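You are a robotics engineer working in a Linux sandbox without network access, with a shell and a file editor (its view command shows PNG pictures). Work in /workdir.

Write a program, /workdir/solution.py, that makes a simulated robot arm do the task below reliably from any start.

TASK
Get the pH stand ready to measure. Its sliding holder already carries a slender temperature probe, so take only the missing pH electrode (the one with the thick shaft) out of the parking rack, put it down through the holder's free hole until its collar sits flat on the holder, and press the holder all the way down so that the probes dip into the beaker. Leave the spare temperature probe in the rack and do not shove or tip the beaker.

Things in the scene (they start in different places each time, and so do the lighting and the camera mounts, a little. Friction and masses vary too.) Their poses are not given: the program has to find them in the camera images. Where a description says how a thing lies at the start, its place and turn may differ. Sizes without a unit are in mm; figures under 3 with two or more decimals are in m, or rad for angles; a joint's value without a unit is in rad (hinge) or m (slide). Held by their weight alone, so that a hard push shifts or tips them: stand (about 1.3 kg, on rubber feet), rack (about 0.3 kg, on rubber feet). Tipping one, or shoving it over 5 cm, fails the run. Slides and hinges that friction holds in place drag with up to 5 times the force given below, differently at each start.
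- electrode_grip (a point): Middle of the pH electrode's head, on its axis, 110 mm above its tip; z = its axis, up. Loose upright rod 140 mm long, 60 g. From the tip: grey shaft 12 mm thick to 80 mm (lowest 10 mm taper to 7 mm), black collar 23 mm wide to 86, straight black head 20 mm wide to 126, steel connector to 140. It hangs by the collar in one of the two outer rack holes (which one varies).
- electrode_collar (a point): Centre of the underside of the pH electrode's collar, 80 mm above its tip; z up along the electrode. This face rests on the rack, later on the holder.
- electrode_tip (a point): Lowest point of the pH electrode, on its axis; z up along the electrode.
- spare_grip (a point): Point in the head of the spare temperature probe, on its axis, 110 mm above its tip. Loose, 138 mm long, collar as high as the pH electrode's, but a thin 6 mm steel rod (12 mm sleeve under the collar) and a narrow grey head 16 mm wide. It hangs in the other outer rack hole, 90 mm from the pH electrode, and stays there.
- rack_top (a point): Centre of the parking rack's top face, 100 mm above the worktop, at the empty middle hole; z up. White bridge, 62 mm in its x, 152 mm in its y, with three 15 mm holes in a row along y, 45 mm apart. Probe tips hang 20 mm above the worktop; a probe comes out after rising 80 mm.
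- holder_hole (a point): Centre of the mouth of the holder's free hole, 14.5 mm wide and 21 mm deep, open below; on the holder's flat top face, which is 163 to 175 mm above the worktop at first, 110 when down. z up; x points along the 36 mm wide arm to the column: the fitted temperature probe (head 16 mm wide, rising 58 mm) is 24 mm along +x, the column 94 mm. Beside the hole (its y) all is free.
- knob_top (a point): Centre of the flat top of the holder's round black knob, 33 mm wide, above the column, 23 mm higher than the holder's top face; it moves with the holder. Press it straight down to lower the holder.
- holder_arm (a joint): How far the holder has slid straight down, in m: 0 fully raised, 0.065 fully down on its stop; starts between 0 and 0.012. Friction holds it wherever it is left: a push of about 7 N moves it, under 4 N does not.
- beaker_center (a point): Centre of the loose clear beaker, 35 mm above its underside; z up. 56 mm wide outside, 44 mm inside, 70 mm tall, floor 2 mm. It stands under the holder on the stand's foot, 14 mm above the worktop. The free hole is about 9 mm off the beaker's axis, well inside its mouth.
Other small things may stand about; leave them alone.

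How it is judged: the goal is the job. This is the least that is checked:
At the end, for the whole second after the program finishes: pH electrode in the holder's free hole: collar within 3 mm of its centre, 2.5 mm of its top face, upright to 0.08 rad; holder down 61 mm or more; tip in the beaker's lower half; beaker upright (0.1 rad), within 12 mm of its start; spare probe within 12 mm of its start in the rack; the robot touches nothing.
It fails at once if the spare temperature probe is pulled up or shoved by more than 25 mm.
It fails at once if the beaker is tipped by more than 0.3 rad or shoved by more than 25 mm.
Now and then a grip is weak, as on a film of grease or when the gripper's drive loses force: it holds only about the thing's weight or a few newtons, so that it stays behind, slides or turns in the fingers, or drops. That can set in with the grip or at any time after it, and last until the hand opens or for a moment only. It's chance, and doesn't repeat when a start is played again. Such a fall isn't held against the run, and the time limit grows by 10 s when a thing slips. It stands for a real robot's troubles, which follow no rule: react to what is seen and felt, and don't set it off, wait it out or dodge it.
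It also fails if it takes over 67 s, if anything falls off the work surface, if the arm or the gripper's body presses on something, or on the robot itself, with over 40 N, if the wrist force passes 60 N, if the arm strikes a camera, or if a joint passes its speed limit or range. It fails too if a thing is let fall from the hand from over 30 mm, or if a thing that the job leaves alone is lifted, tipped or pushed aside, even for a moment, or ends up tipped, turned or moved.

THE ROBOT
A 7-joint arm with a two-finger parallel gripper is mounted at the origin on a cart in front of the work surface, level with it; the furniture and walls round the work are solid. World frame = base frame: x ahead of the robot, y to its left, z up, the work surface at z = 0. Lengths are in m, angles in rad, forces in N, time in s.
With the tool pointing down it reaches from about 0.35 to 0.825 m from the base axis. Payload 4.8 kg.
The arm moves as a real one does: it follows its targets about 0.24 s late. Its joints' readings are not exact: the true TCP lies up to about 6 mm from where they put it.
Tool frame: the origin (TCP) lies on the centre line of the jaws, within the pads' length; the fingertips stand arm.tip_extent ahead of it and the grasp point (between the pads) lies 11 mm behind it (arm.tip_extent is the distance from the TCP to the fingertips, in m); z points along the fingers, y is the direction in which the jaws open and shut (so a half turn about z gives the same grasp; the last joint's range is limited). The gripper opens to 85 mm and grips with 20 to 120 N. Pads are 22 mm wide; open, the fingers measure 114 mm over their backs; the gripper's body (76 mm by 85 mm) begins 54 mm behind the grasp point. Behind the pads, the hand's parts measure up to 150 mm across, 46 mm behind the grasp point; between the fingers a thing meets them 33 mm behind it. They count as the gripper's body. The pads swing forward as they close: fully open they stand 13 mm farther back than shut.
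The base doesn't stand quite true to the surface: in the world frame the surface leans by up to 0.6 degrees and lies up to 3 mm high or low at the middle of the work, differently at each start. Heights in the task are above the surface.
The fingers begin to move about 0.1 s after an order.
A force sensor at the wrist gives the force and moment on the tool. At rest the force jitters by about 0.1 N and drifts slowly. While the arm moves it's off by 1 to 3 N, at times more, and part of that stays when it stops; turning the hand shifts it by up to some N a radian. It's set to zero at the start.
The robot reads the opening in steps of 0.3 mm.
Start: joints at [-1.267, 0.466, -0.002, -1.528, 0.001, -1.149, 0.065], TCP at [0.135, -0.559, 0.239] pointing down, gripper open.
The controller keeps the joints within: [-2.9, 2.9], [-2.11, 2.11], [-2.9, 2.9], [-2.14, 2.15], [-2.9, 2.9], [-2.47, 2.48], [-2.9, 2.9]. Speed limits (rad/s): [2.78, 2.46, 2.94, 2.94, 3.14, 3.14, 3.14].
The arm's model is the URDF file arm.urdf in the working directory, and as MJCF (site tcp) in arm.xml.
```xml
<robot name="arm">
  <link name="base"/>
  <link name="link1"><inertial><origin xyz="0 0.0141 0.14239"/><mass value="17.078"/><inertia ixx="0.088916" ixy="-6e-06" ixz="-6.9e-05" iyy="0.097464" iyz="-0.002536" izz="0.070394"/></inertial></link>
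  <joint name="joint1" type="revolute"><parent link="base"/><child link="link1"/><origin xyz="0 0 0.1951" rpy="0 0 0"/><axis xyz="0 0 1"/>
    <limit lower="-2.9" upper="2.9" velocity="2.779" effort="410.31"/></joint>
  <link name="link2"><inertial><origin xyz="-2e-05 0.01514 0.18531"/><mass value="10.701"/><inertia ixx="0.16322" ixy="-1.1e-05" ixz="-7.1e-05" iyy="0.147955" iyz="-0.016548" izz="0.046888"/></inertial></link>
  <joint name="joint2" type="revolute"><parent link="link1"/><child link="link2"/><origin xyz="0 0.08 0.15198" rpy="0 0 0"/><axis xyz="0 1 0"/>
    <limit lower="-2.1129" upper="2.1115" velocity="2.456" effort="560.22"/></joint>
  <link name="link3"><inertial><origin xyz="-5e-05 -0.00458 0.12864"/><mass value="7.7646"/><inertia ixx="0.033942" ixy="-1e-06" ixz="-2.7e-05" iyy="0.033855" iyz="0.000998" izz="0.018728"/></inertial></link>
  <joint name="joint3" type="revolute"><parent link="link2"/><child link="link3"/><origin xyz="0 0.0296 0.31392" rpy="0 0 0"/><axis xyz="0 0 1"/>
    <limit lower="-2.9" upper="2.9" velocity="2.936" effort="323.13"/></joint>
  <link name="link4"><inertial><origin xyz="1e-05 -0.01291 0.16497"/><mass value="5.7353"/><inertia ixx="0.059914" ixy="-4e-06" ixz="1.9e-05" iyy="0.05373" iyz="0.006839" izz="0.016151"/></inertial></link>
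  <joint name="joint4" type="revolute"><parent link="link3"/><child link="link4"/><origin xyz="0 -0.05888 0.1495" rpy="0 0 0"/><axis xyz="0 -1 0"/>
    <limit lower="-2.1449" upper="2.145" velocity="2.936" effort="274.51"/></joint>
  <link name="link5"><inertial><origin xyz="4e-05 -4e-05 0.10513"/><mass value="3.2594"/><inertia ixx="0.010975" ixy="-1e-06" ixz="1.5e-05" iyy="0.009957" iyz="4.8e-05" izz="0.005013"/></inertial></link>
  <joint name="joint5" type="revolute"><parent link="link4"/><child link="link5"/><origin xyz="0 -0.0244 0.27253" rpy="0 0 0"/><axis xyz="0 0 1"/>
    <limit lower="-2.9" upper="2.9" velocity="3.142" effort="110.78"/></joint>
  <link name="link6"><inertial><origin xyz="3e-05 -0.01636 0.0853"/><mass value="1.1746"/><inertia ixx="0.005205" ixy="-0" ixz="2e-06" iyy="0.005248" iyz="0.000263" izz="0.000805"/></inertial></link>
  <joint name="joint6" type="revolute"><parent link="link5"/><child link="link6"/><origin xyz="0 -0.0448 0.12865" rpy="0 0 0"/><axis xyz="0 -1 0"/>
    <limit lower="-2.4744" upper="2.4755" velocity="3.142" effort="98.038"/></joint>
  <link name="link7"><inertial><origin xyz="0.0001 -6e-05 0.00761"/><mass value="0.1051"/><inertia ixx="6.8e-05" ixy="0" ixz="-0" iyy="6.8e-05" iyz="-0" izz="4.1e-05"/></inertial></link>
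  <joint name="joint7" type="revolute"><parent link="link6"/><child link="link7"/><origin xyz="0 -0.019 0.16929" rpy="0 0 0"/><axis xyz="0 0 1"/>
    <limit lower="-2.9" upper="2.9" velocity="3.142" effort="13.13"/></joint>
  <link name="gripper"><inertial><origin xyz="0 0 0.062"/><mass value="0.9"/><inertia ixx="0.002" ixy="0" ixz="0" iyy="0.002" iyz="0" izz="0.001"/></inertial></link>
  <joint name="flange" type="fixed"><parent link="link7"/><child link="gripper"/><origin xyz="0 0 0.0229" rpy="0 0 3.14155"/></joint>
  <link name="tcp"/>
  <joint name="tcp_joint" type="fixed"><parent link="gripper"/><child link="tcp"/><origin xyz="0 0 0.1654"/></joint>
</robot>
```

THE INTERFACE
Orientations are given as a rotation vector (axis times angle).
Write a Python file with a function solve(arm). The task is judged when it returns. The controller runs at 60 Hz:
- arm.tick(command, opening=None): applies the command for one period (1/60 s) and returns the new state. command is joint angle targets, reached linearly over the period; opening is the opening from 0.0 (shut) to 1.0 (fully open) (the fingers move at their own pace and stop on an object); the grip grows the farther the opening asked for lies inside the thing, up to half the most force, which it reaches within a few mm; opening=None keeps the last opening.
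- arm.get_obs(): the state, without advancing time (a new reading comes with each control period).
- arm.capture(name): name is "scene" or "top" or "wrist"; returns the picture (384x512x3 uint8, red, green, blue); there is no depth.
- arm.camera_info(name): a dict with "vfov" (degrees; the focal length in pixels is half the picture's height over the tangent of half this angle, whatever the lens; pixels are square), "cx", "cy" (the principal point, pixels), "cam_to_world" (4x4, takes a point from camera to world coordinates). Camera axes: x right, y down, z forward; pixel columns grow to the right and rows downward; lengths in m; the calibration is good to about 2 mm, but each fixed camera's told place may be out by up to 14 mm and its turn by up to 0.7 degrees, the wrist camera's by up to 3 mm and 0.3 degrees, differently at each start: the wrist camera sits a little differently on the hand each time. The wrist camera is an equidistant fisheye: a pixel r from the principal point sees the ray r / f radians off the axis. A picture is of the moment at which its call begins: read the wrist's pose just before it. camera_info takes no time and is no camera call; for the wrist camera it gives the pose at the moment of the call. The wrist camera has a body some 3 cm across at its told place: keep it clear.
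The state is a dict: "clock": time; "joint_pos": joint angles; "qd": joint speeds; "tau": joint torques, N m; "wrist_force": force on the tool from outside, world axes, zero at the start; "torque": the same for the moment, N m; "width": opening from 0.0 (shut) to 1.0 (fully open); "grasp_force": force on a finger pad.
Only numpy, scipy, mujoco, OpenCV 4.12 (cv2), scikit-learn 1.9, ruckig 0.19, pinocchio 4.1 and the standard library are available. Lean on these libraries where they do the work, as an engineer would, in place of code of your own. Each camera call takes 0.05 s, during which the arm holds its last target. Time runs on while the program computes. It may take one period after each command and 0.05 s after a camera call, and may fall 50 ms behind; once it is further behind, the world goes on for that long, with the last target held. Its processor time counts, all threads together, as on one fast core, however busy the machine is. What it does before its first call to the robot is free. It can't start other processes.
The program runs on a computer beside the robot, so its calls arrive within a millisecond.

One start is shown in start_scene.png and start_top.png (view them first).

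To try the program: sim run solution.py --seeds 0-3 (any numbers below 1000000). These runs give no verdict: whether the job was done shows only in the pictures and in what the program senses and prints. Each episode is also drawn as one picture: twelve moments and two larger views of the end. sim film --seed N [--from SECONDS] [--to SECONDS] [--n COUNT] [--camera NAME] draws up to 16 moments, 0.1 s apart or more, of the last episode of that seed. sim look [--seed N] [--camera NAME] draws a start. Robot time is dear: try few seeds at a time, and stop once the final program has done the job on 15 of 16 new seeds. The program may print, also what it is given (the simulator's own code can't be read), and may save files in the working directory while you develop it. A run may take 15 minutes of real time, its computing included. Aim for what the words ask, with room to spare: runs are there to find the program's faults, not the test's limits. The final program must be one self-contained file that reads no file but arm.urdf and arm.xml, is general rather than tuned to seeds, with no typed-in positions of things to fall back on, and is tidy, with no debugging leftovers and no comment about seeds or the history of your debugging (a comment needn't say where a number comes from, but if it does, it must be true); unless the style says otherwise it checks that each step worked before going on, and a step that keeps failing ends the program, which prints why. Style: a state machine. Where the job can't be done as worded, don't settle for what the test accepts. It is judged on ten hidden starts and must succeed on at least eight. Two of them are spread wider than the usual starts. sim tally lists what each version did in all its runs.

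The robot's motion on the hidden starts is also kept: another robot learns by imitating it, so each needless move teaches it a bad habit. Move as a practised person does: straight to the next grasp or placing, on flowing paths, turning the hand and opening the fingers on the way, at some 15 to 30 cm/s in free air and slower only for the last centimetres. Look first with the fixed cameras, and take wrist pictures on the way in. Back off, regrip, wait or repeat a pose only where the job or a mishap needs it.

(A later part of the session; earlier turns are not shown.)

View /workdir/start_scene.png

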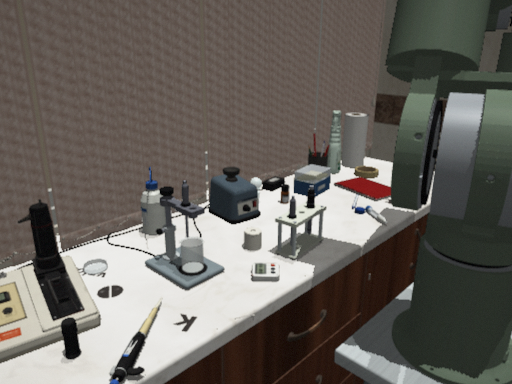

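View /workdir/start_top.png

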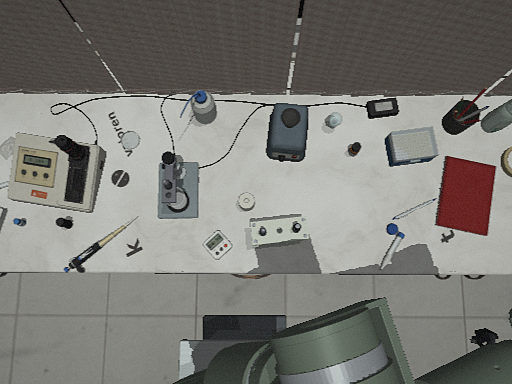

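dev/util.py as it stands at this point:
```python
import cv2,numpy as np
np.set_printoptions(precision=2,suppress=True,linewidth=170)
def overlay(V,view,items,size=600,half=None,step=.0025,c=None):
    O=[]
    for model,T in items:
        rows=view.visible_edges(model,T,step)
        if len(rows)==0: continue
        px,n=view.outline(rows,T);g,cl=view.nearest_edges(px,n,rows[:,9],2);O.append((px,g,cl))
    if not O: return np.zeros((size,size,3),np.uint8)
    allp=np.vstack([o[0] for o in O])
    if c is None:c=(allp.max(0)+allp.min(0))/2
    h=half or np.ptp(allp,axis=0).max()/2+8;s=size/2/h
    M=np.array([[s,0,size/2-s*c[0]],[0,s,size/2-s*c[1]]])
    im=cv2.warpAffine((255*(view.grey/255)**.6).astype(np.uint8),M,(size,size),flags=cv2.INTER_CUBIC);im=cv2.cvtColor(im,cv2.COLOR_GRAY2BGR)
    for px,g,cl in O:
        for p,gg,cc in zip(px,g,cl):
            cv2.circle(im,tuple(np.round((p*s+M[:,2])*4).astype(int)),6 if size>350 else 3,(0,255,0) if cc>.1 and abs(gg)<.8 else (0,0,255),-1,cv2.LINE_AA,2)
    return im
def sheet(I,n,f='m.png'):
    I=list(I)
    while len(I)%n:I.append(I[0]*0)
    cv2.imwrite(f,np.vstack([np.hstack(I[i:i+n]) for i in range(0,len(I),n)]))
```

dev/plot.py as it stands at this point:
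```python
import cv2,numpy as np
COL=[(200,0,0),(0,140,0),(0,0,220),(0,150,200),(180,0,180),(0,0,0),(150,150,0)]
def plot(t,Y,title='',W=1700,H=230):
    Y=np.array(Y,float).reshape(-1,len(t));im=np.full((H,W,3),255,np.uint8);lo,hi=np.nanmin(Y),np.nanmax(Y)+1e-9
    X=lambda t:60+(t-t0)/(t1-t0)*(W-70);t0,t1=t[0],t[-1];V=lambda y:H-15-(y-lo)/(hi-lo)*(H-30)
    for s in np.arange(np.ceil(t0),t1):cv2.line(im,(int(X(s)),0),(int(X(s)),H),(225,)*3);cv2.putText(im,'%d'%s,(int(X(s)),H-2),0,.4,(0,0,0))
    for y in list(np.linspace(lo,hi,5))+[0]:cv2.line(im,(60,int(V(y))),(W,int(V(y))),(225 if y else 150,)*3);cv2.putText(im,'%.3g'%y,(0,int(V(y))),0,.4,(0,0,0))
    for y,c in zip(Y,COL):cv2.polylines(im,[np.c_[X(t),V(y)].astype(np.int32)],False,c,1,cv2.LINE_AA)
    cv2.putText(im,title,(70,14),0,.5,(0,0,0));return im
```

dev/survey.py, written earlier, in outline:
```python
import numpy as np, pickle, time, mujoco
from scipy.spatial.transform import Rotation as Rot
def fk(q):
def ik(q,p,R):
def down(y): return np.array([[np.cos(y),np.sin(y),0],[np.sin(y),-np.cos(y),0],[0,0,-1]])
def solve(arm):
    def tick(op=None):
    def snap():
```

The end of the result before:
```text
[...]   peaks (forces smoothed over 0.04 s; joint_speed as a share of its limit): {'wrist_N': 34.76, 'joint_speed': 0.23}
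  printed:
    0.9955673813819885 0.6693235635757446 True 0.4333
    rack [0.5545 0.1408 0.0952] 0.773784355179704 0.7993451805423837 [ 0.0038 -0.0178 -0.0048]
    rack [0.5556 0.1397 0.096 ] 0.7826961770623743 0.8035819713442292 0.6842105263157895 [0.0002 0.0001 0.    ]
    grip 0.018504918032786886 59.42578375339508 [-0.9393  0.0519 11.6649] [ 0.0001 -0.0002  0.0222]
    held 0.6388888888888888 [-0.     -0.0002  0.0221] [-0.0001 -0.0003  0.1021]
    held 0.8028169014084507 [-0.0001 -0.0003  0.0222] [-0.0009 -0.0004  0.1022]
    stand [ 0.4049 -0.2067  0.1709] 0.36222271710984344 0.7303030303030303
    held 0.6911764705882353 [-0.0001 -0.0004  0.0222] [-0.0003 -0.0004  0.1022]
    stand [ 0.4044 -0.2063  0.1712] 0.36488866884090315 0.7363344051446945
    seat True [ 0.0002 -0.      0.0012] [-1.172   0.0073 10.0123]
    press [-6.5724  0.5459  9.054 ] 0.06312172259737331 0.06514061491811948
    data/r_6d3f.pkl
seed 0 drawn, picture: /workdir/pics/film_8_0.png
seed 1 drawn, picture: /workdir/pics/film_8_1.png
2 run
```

```bash
cd /workdir; cat > dev/show.py <<'E'
import pickle,sys,importlib
V=importlib.import_module('try')
from util import *
from plot import *
from survey import fk
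I=[];G=[]
for n in sys.argv[1:]:
    log,pics,fits=pickle.load(open(f'data/r_{n}.pkl','rb'))
    t=np.array([l[2]['clock'] for l in log]);M=np.array([fk(l[2]['joint_pos'])[0] for l in log]);C=np.array([fk(l[3])[0] for l in log])
    from scipy.signal import lfilter
    tt=np.arange(0,t[-1],1/60);CC=C[np.clip(np.searchsorted(t,tt+1e-4)-1,0,None)];a=.1/(.1+1/60);CC=lfilter([1-a],[1,-a],CC-CC[0],axis=0)+CC[0]
    E=M-np.stack([np.interp(t-.135,tt,CC[:,i]) for i in range(3)],1)
    G+=[plot(t,[M[:,2],np.linalg.norm(np.gradient(M,t,axis=0),axis=1)],n+' z, speed',H=200),plot(t,E.T*1e3,'track err',H=200),plot(t,np.array([l[2]['wrist_force'] for l in log]).T,'F',H=300),plot(t,[[l[2]['width']*85 for l in log],[l[2]['grasp_force'] for l in log]],'gap, grip',H=150)]
    for k,name,P,scr,(T,sh) in {(f[0],f[1]):f for f in fits}.values():
        v=V.View(pics[k][3],pics[k][2],P,pics[k][0]=='wrist')
        if scr:v.screens=[(V.hand_model(pics[k][1]['width']*.085),scr[0])]+[(V.ELECTRODE,s) for s in scr[1:]]
        im=overlay(V,v,[(getattr(V,name),T)],400);cv2.putText(im,f'{n} {pics[k][1]["clock"]:.1f}s {sh:.2f}',(5,15),0,.5,(255,0,0));I.append(im)
    I.append(cv2.resize(pics[-1][3][:,64:448,::-1],(400,400)))
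cv2.imwrite('m2.png',np.vstack(G));sheet(I,5)
E
python dev/show.py 1bdd 6d3f
```

View /workdir/m.png

View /workdir/m2.png

View /workdir/pics/film_8_1.png

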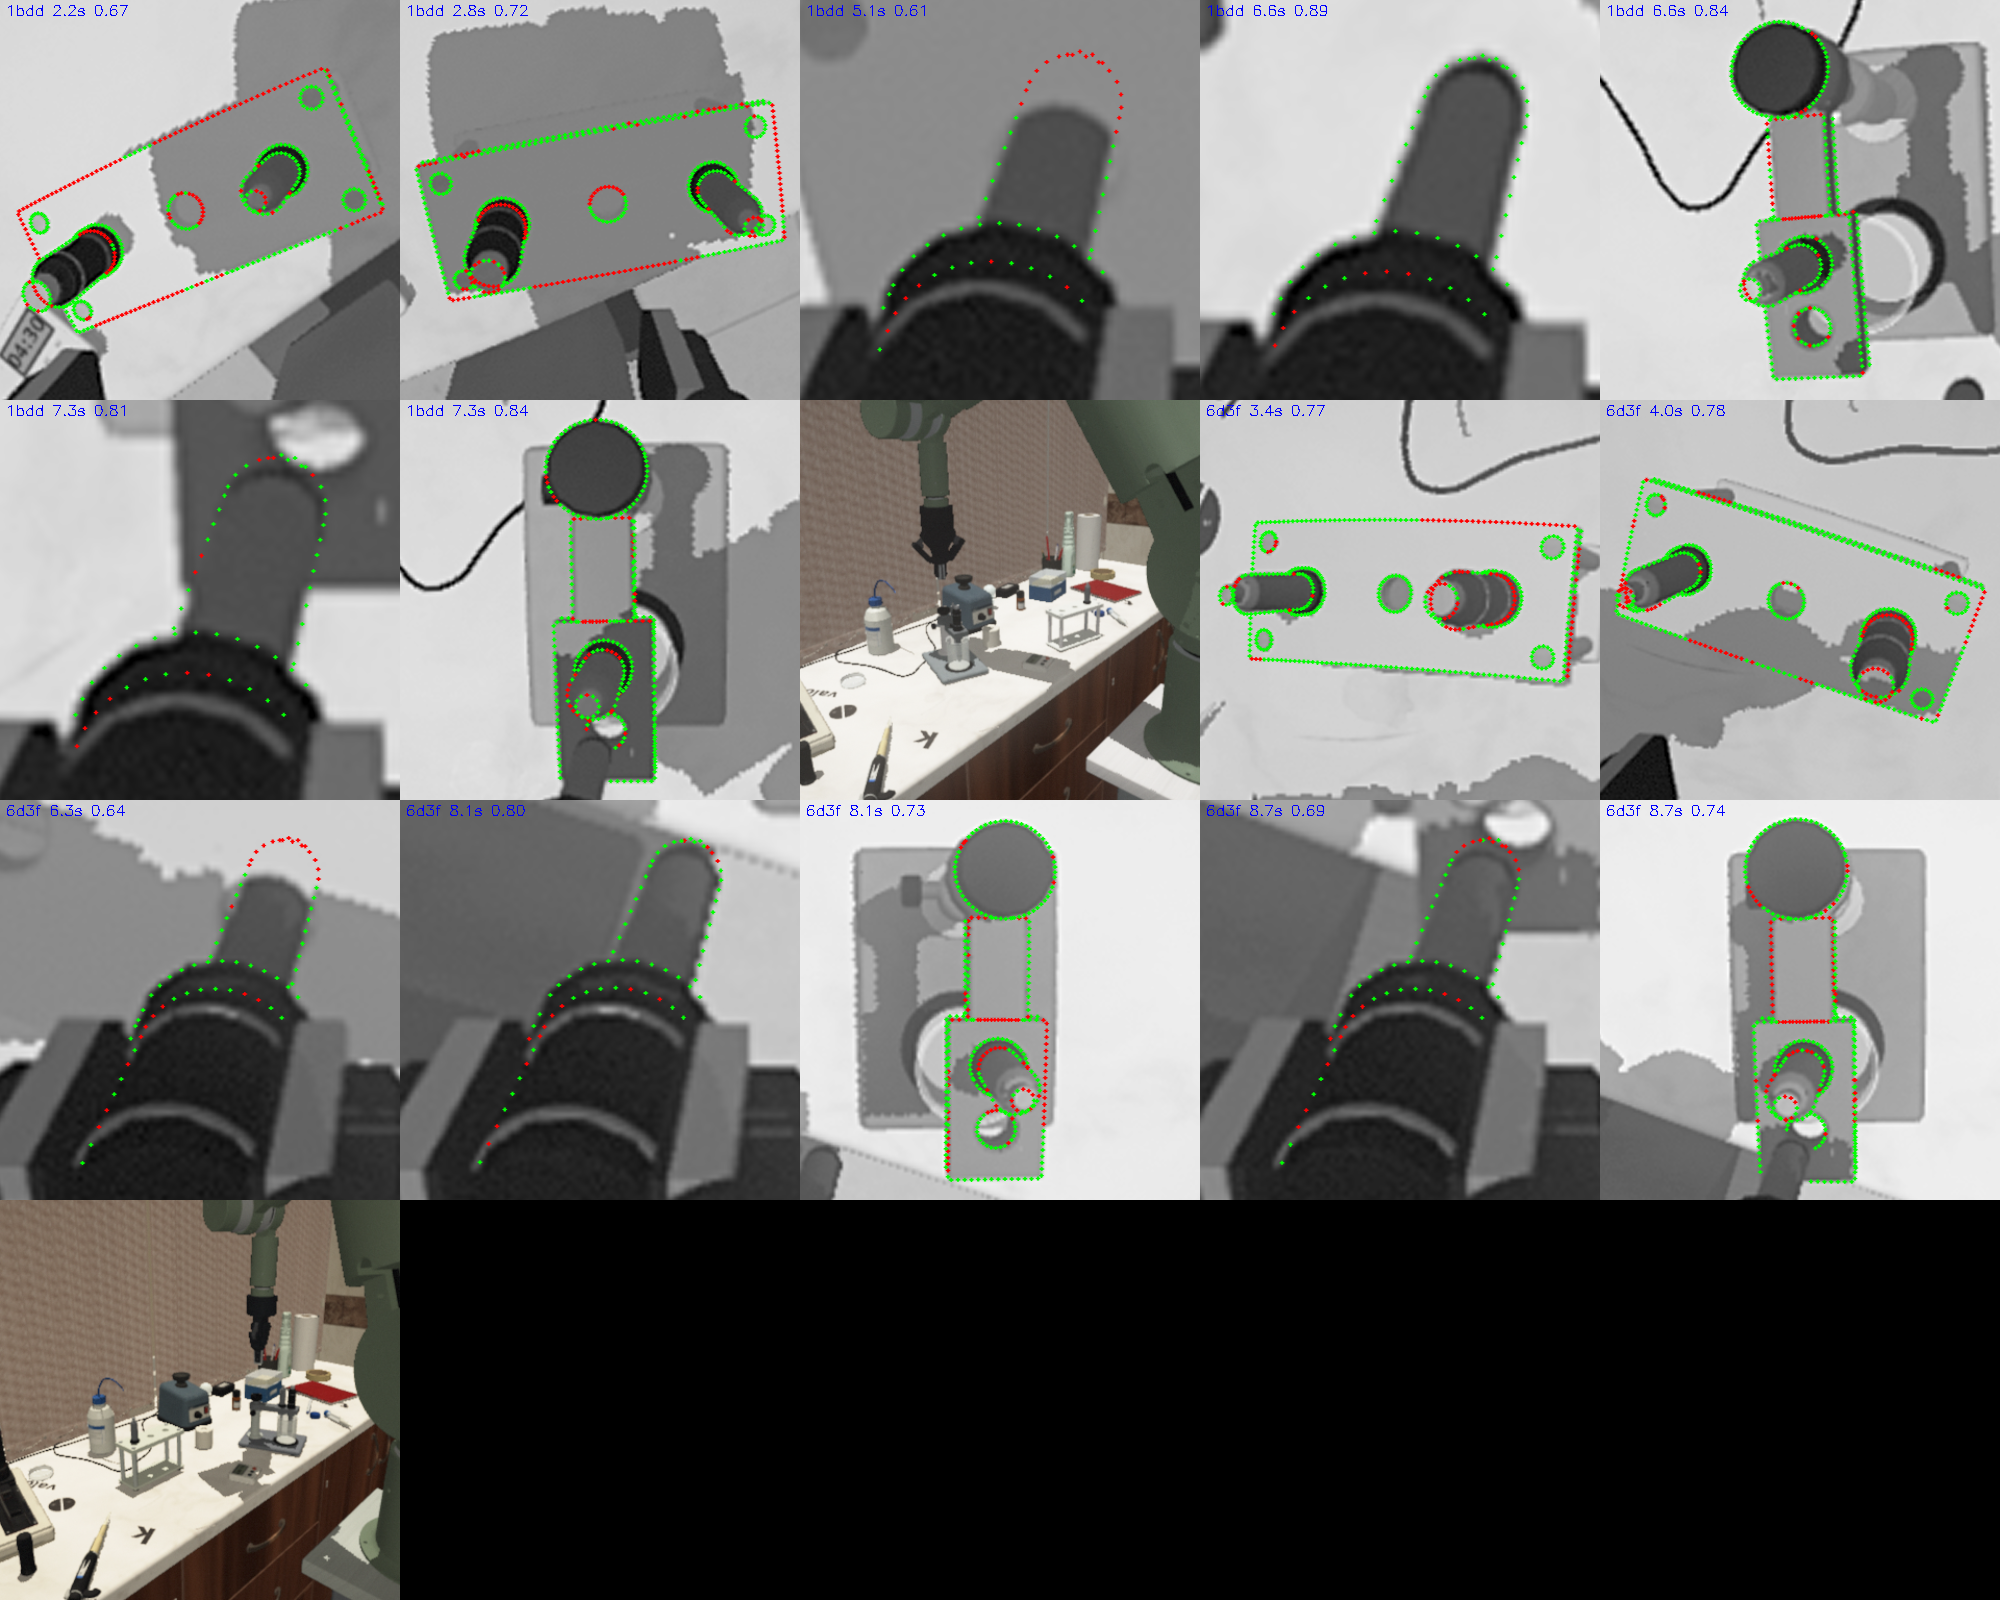

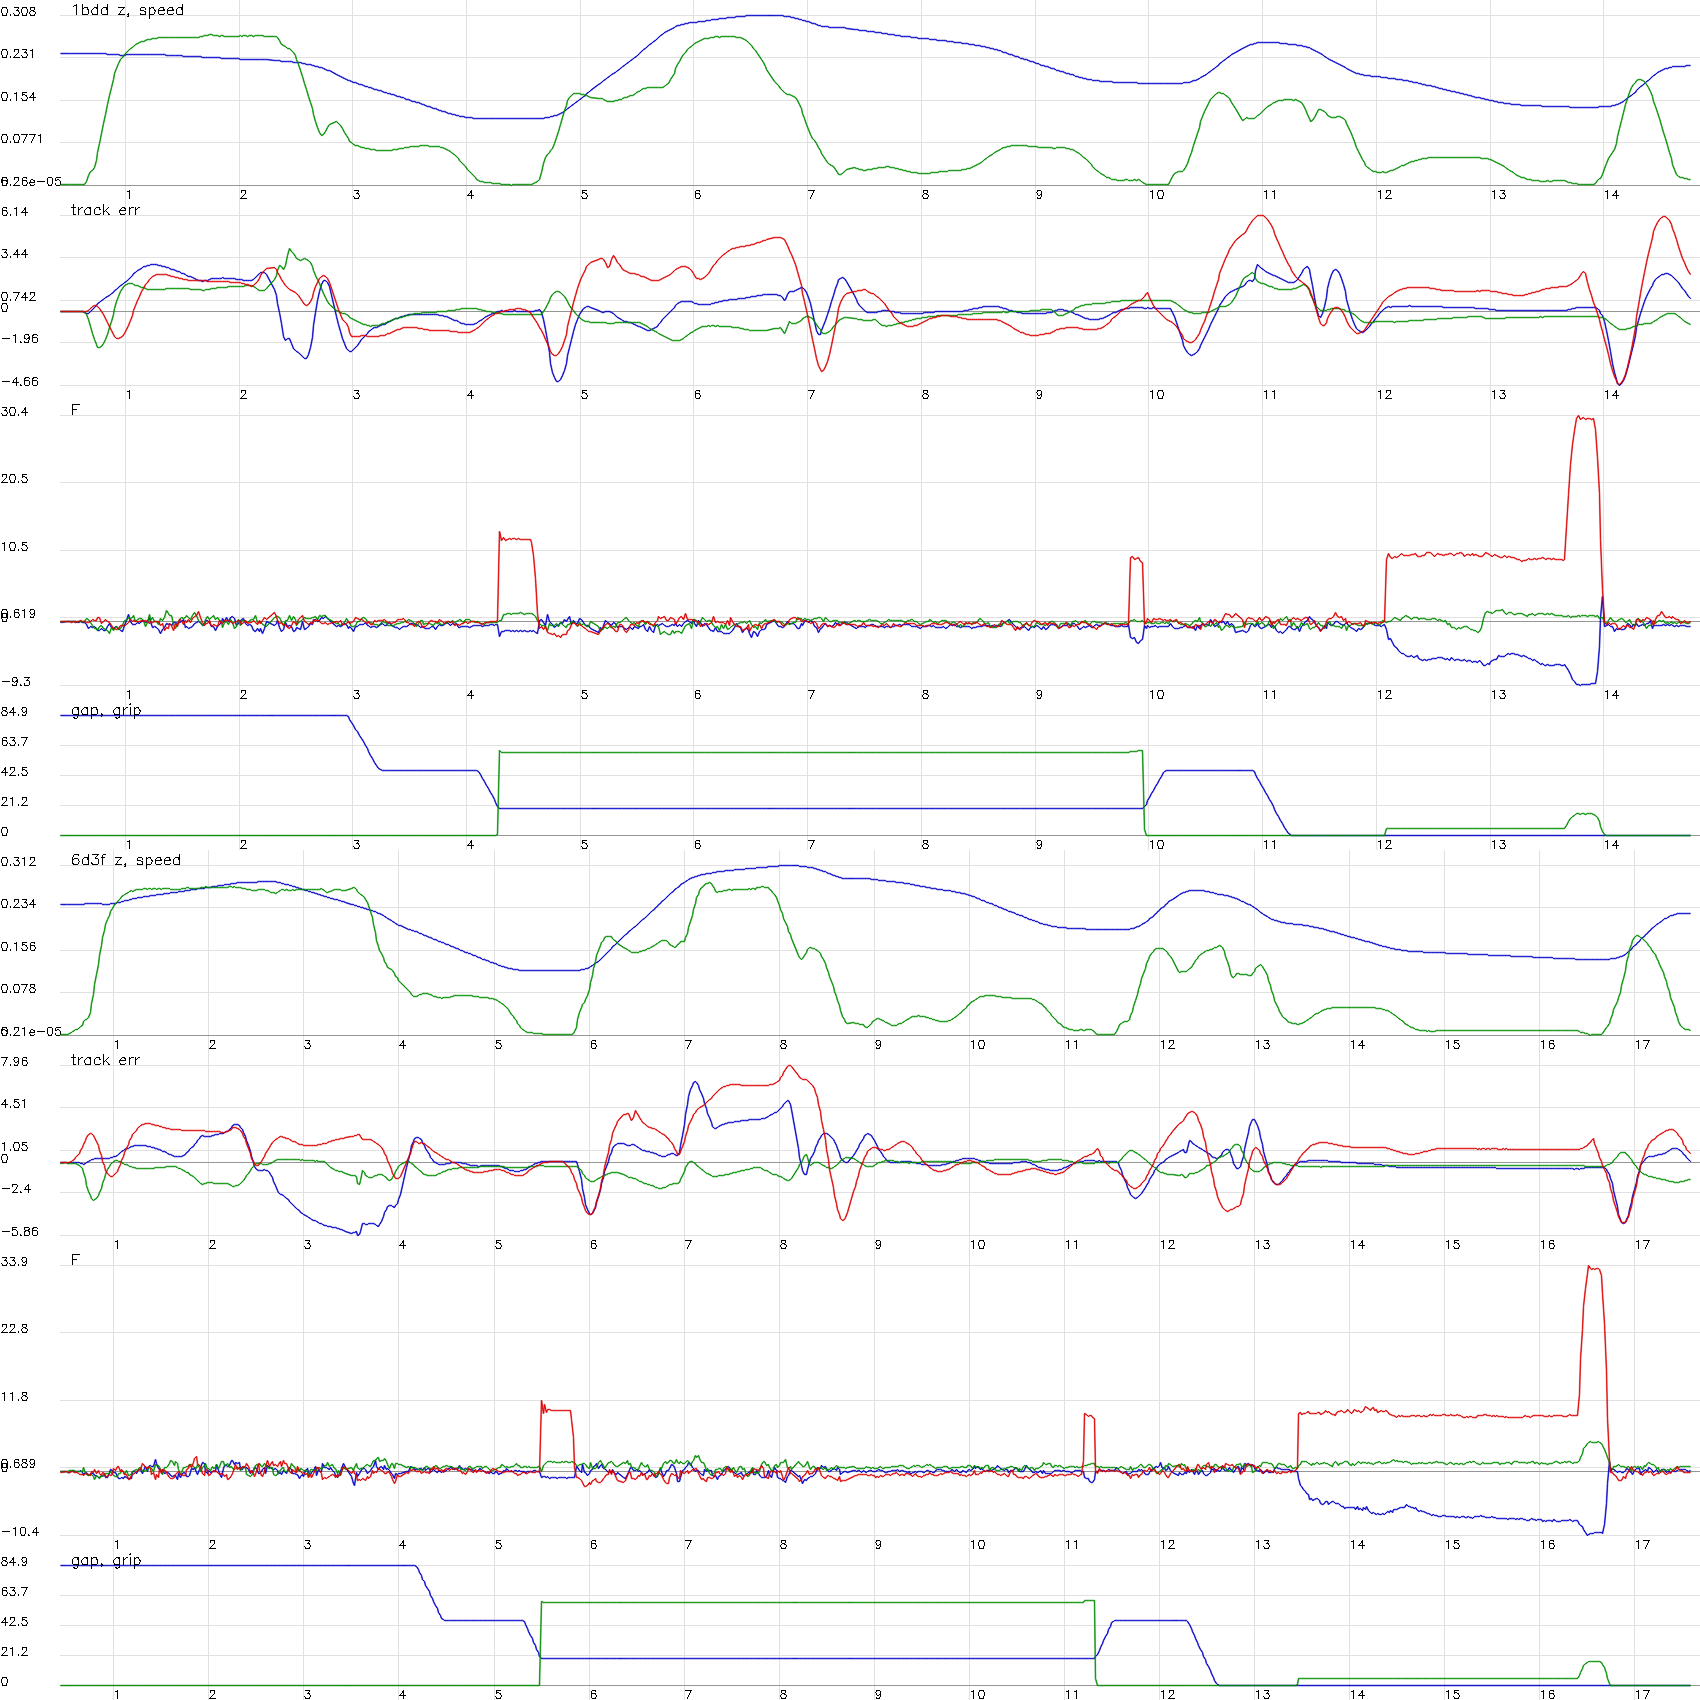

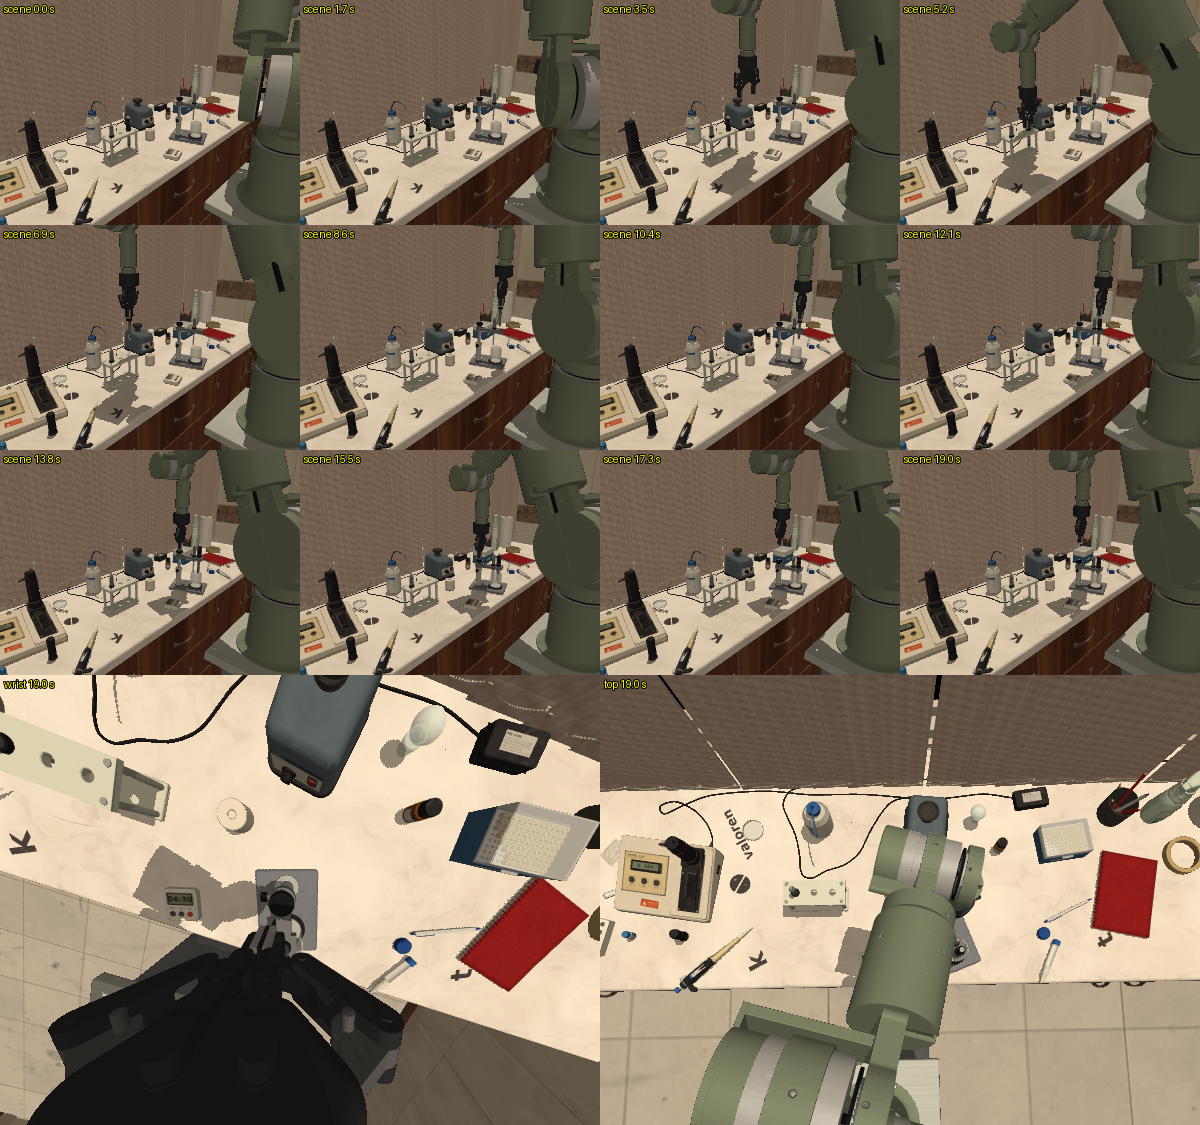

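```bash
cd /workdir; cat > dev/j.py <<'E'
import pickle,sys,importlib
V=importlib.import_module('try')
from util import *
I=[]
for n in ['1bdd','6d3f']:
    log,pics,fits=pickle.load(open(f'data/r_{n}.pkl','rb'))
    k,name,P,scr,(T,sh)=[f for f in fits if f[1]=='ELECTRODE'][1]
    v=V.View(pics[k][3],pics[k][2],P,True)
    z=np.arange(0,46,.5);a=np.linspace(-.8,.3,9)
    pts=np.stack(np.broadcast_arrays(10.1*np.cos(a)[:,None],10.1*np.sin(a)[:,None],z),-1)*1e-3
    print([(float(a),int(b)) for a,b in zip(z,v.read(v.project(V.apply(T,pts))).mean(0)) if b>22])
    I+=[pics[k][3][...,::-1],pics[-3][3][...,::-1],pics[-2][3][...,::-1]]
sheet(I,3)
E
python dev/j.py
```

View /workdir/m.png

```text
[(10.5, 22), (11.0, 29), (11.5, 35), (12.0, 38), (12.5, 37), (13.0, 32), (13.5, 25), (37.0, 27), (37.5, 35), (38.0, 39), (38.5, 39), (39.0, 34), (39.5, 24)]
[(4.0, 22), (10.5, 22), (11.0, 32), (11.5, 41), (12.0, 51), (12.5, 57), (13.0, 55), (13.5, 43), (14.0, 30), (37.0, 31), (37.5, 40), (38.0, 45), (38.5, 46), (39.0, 37), (39.5, 23)]
```

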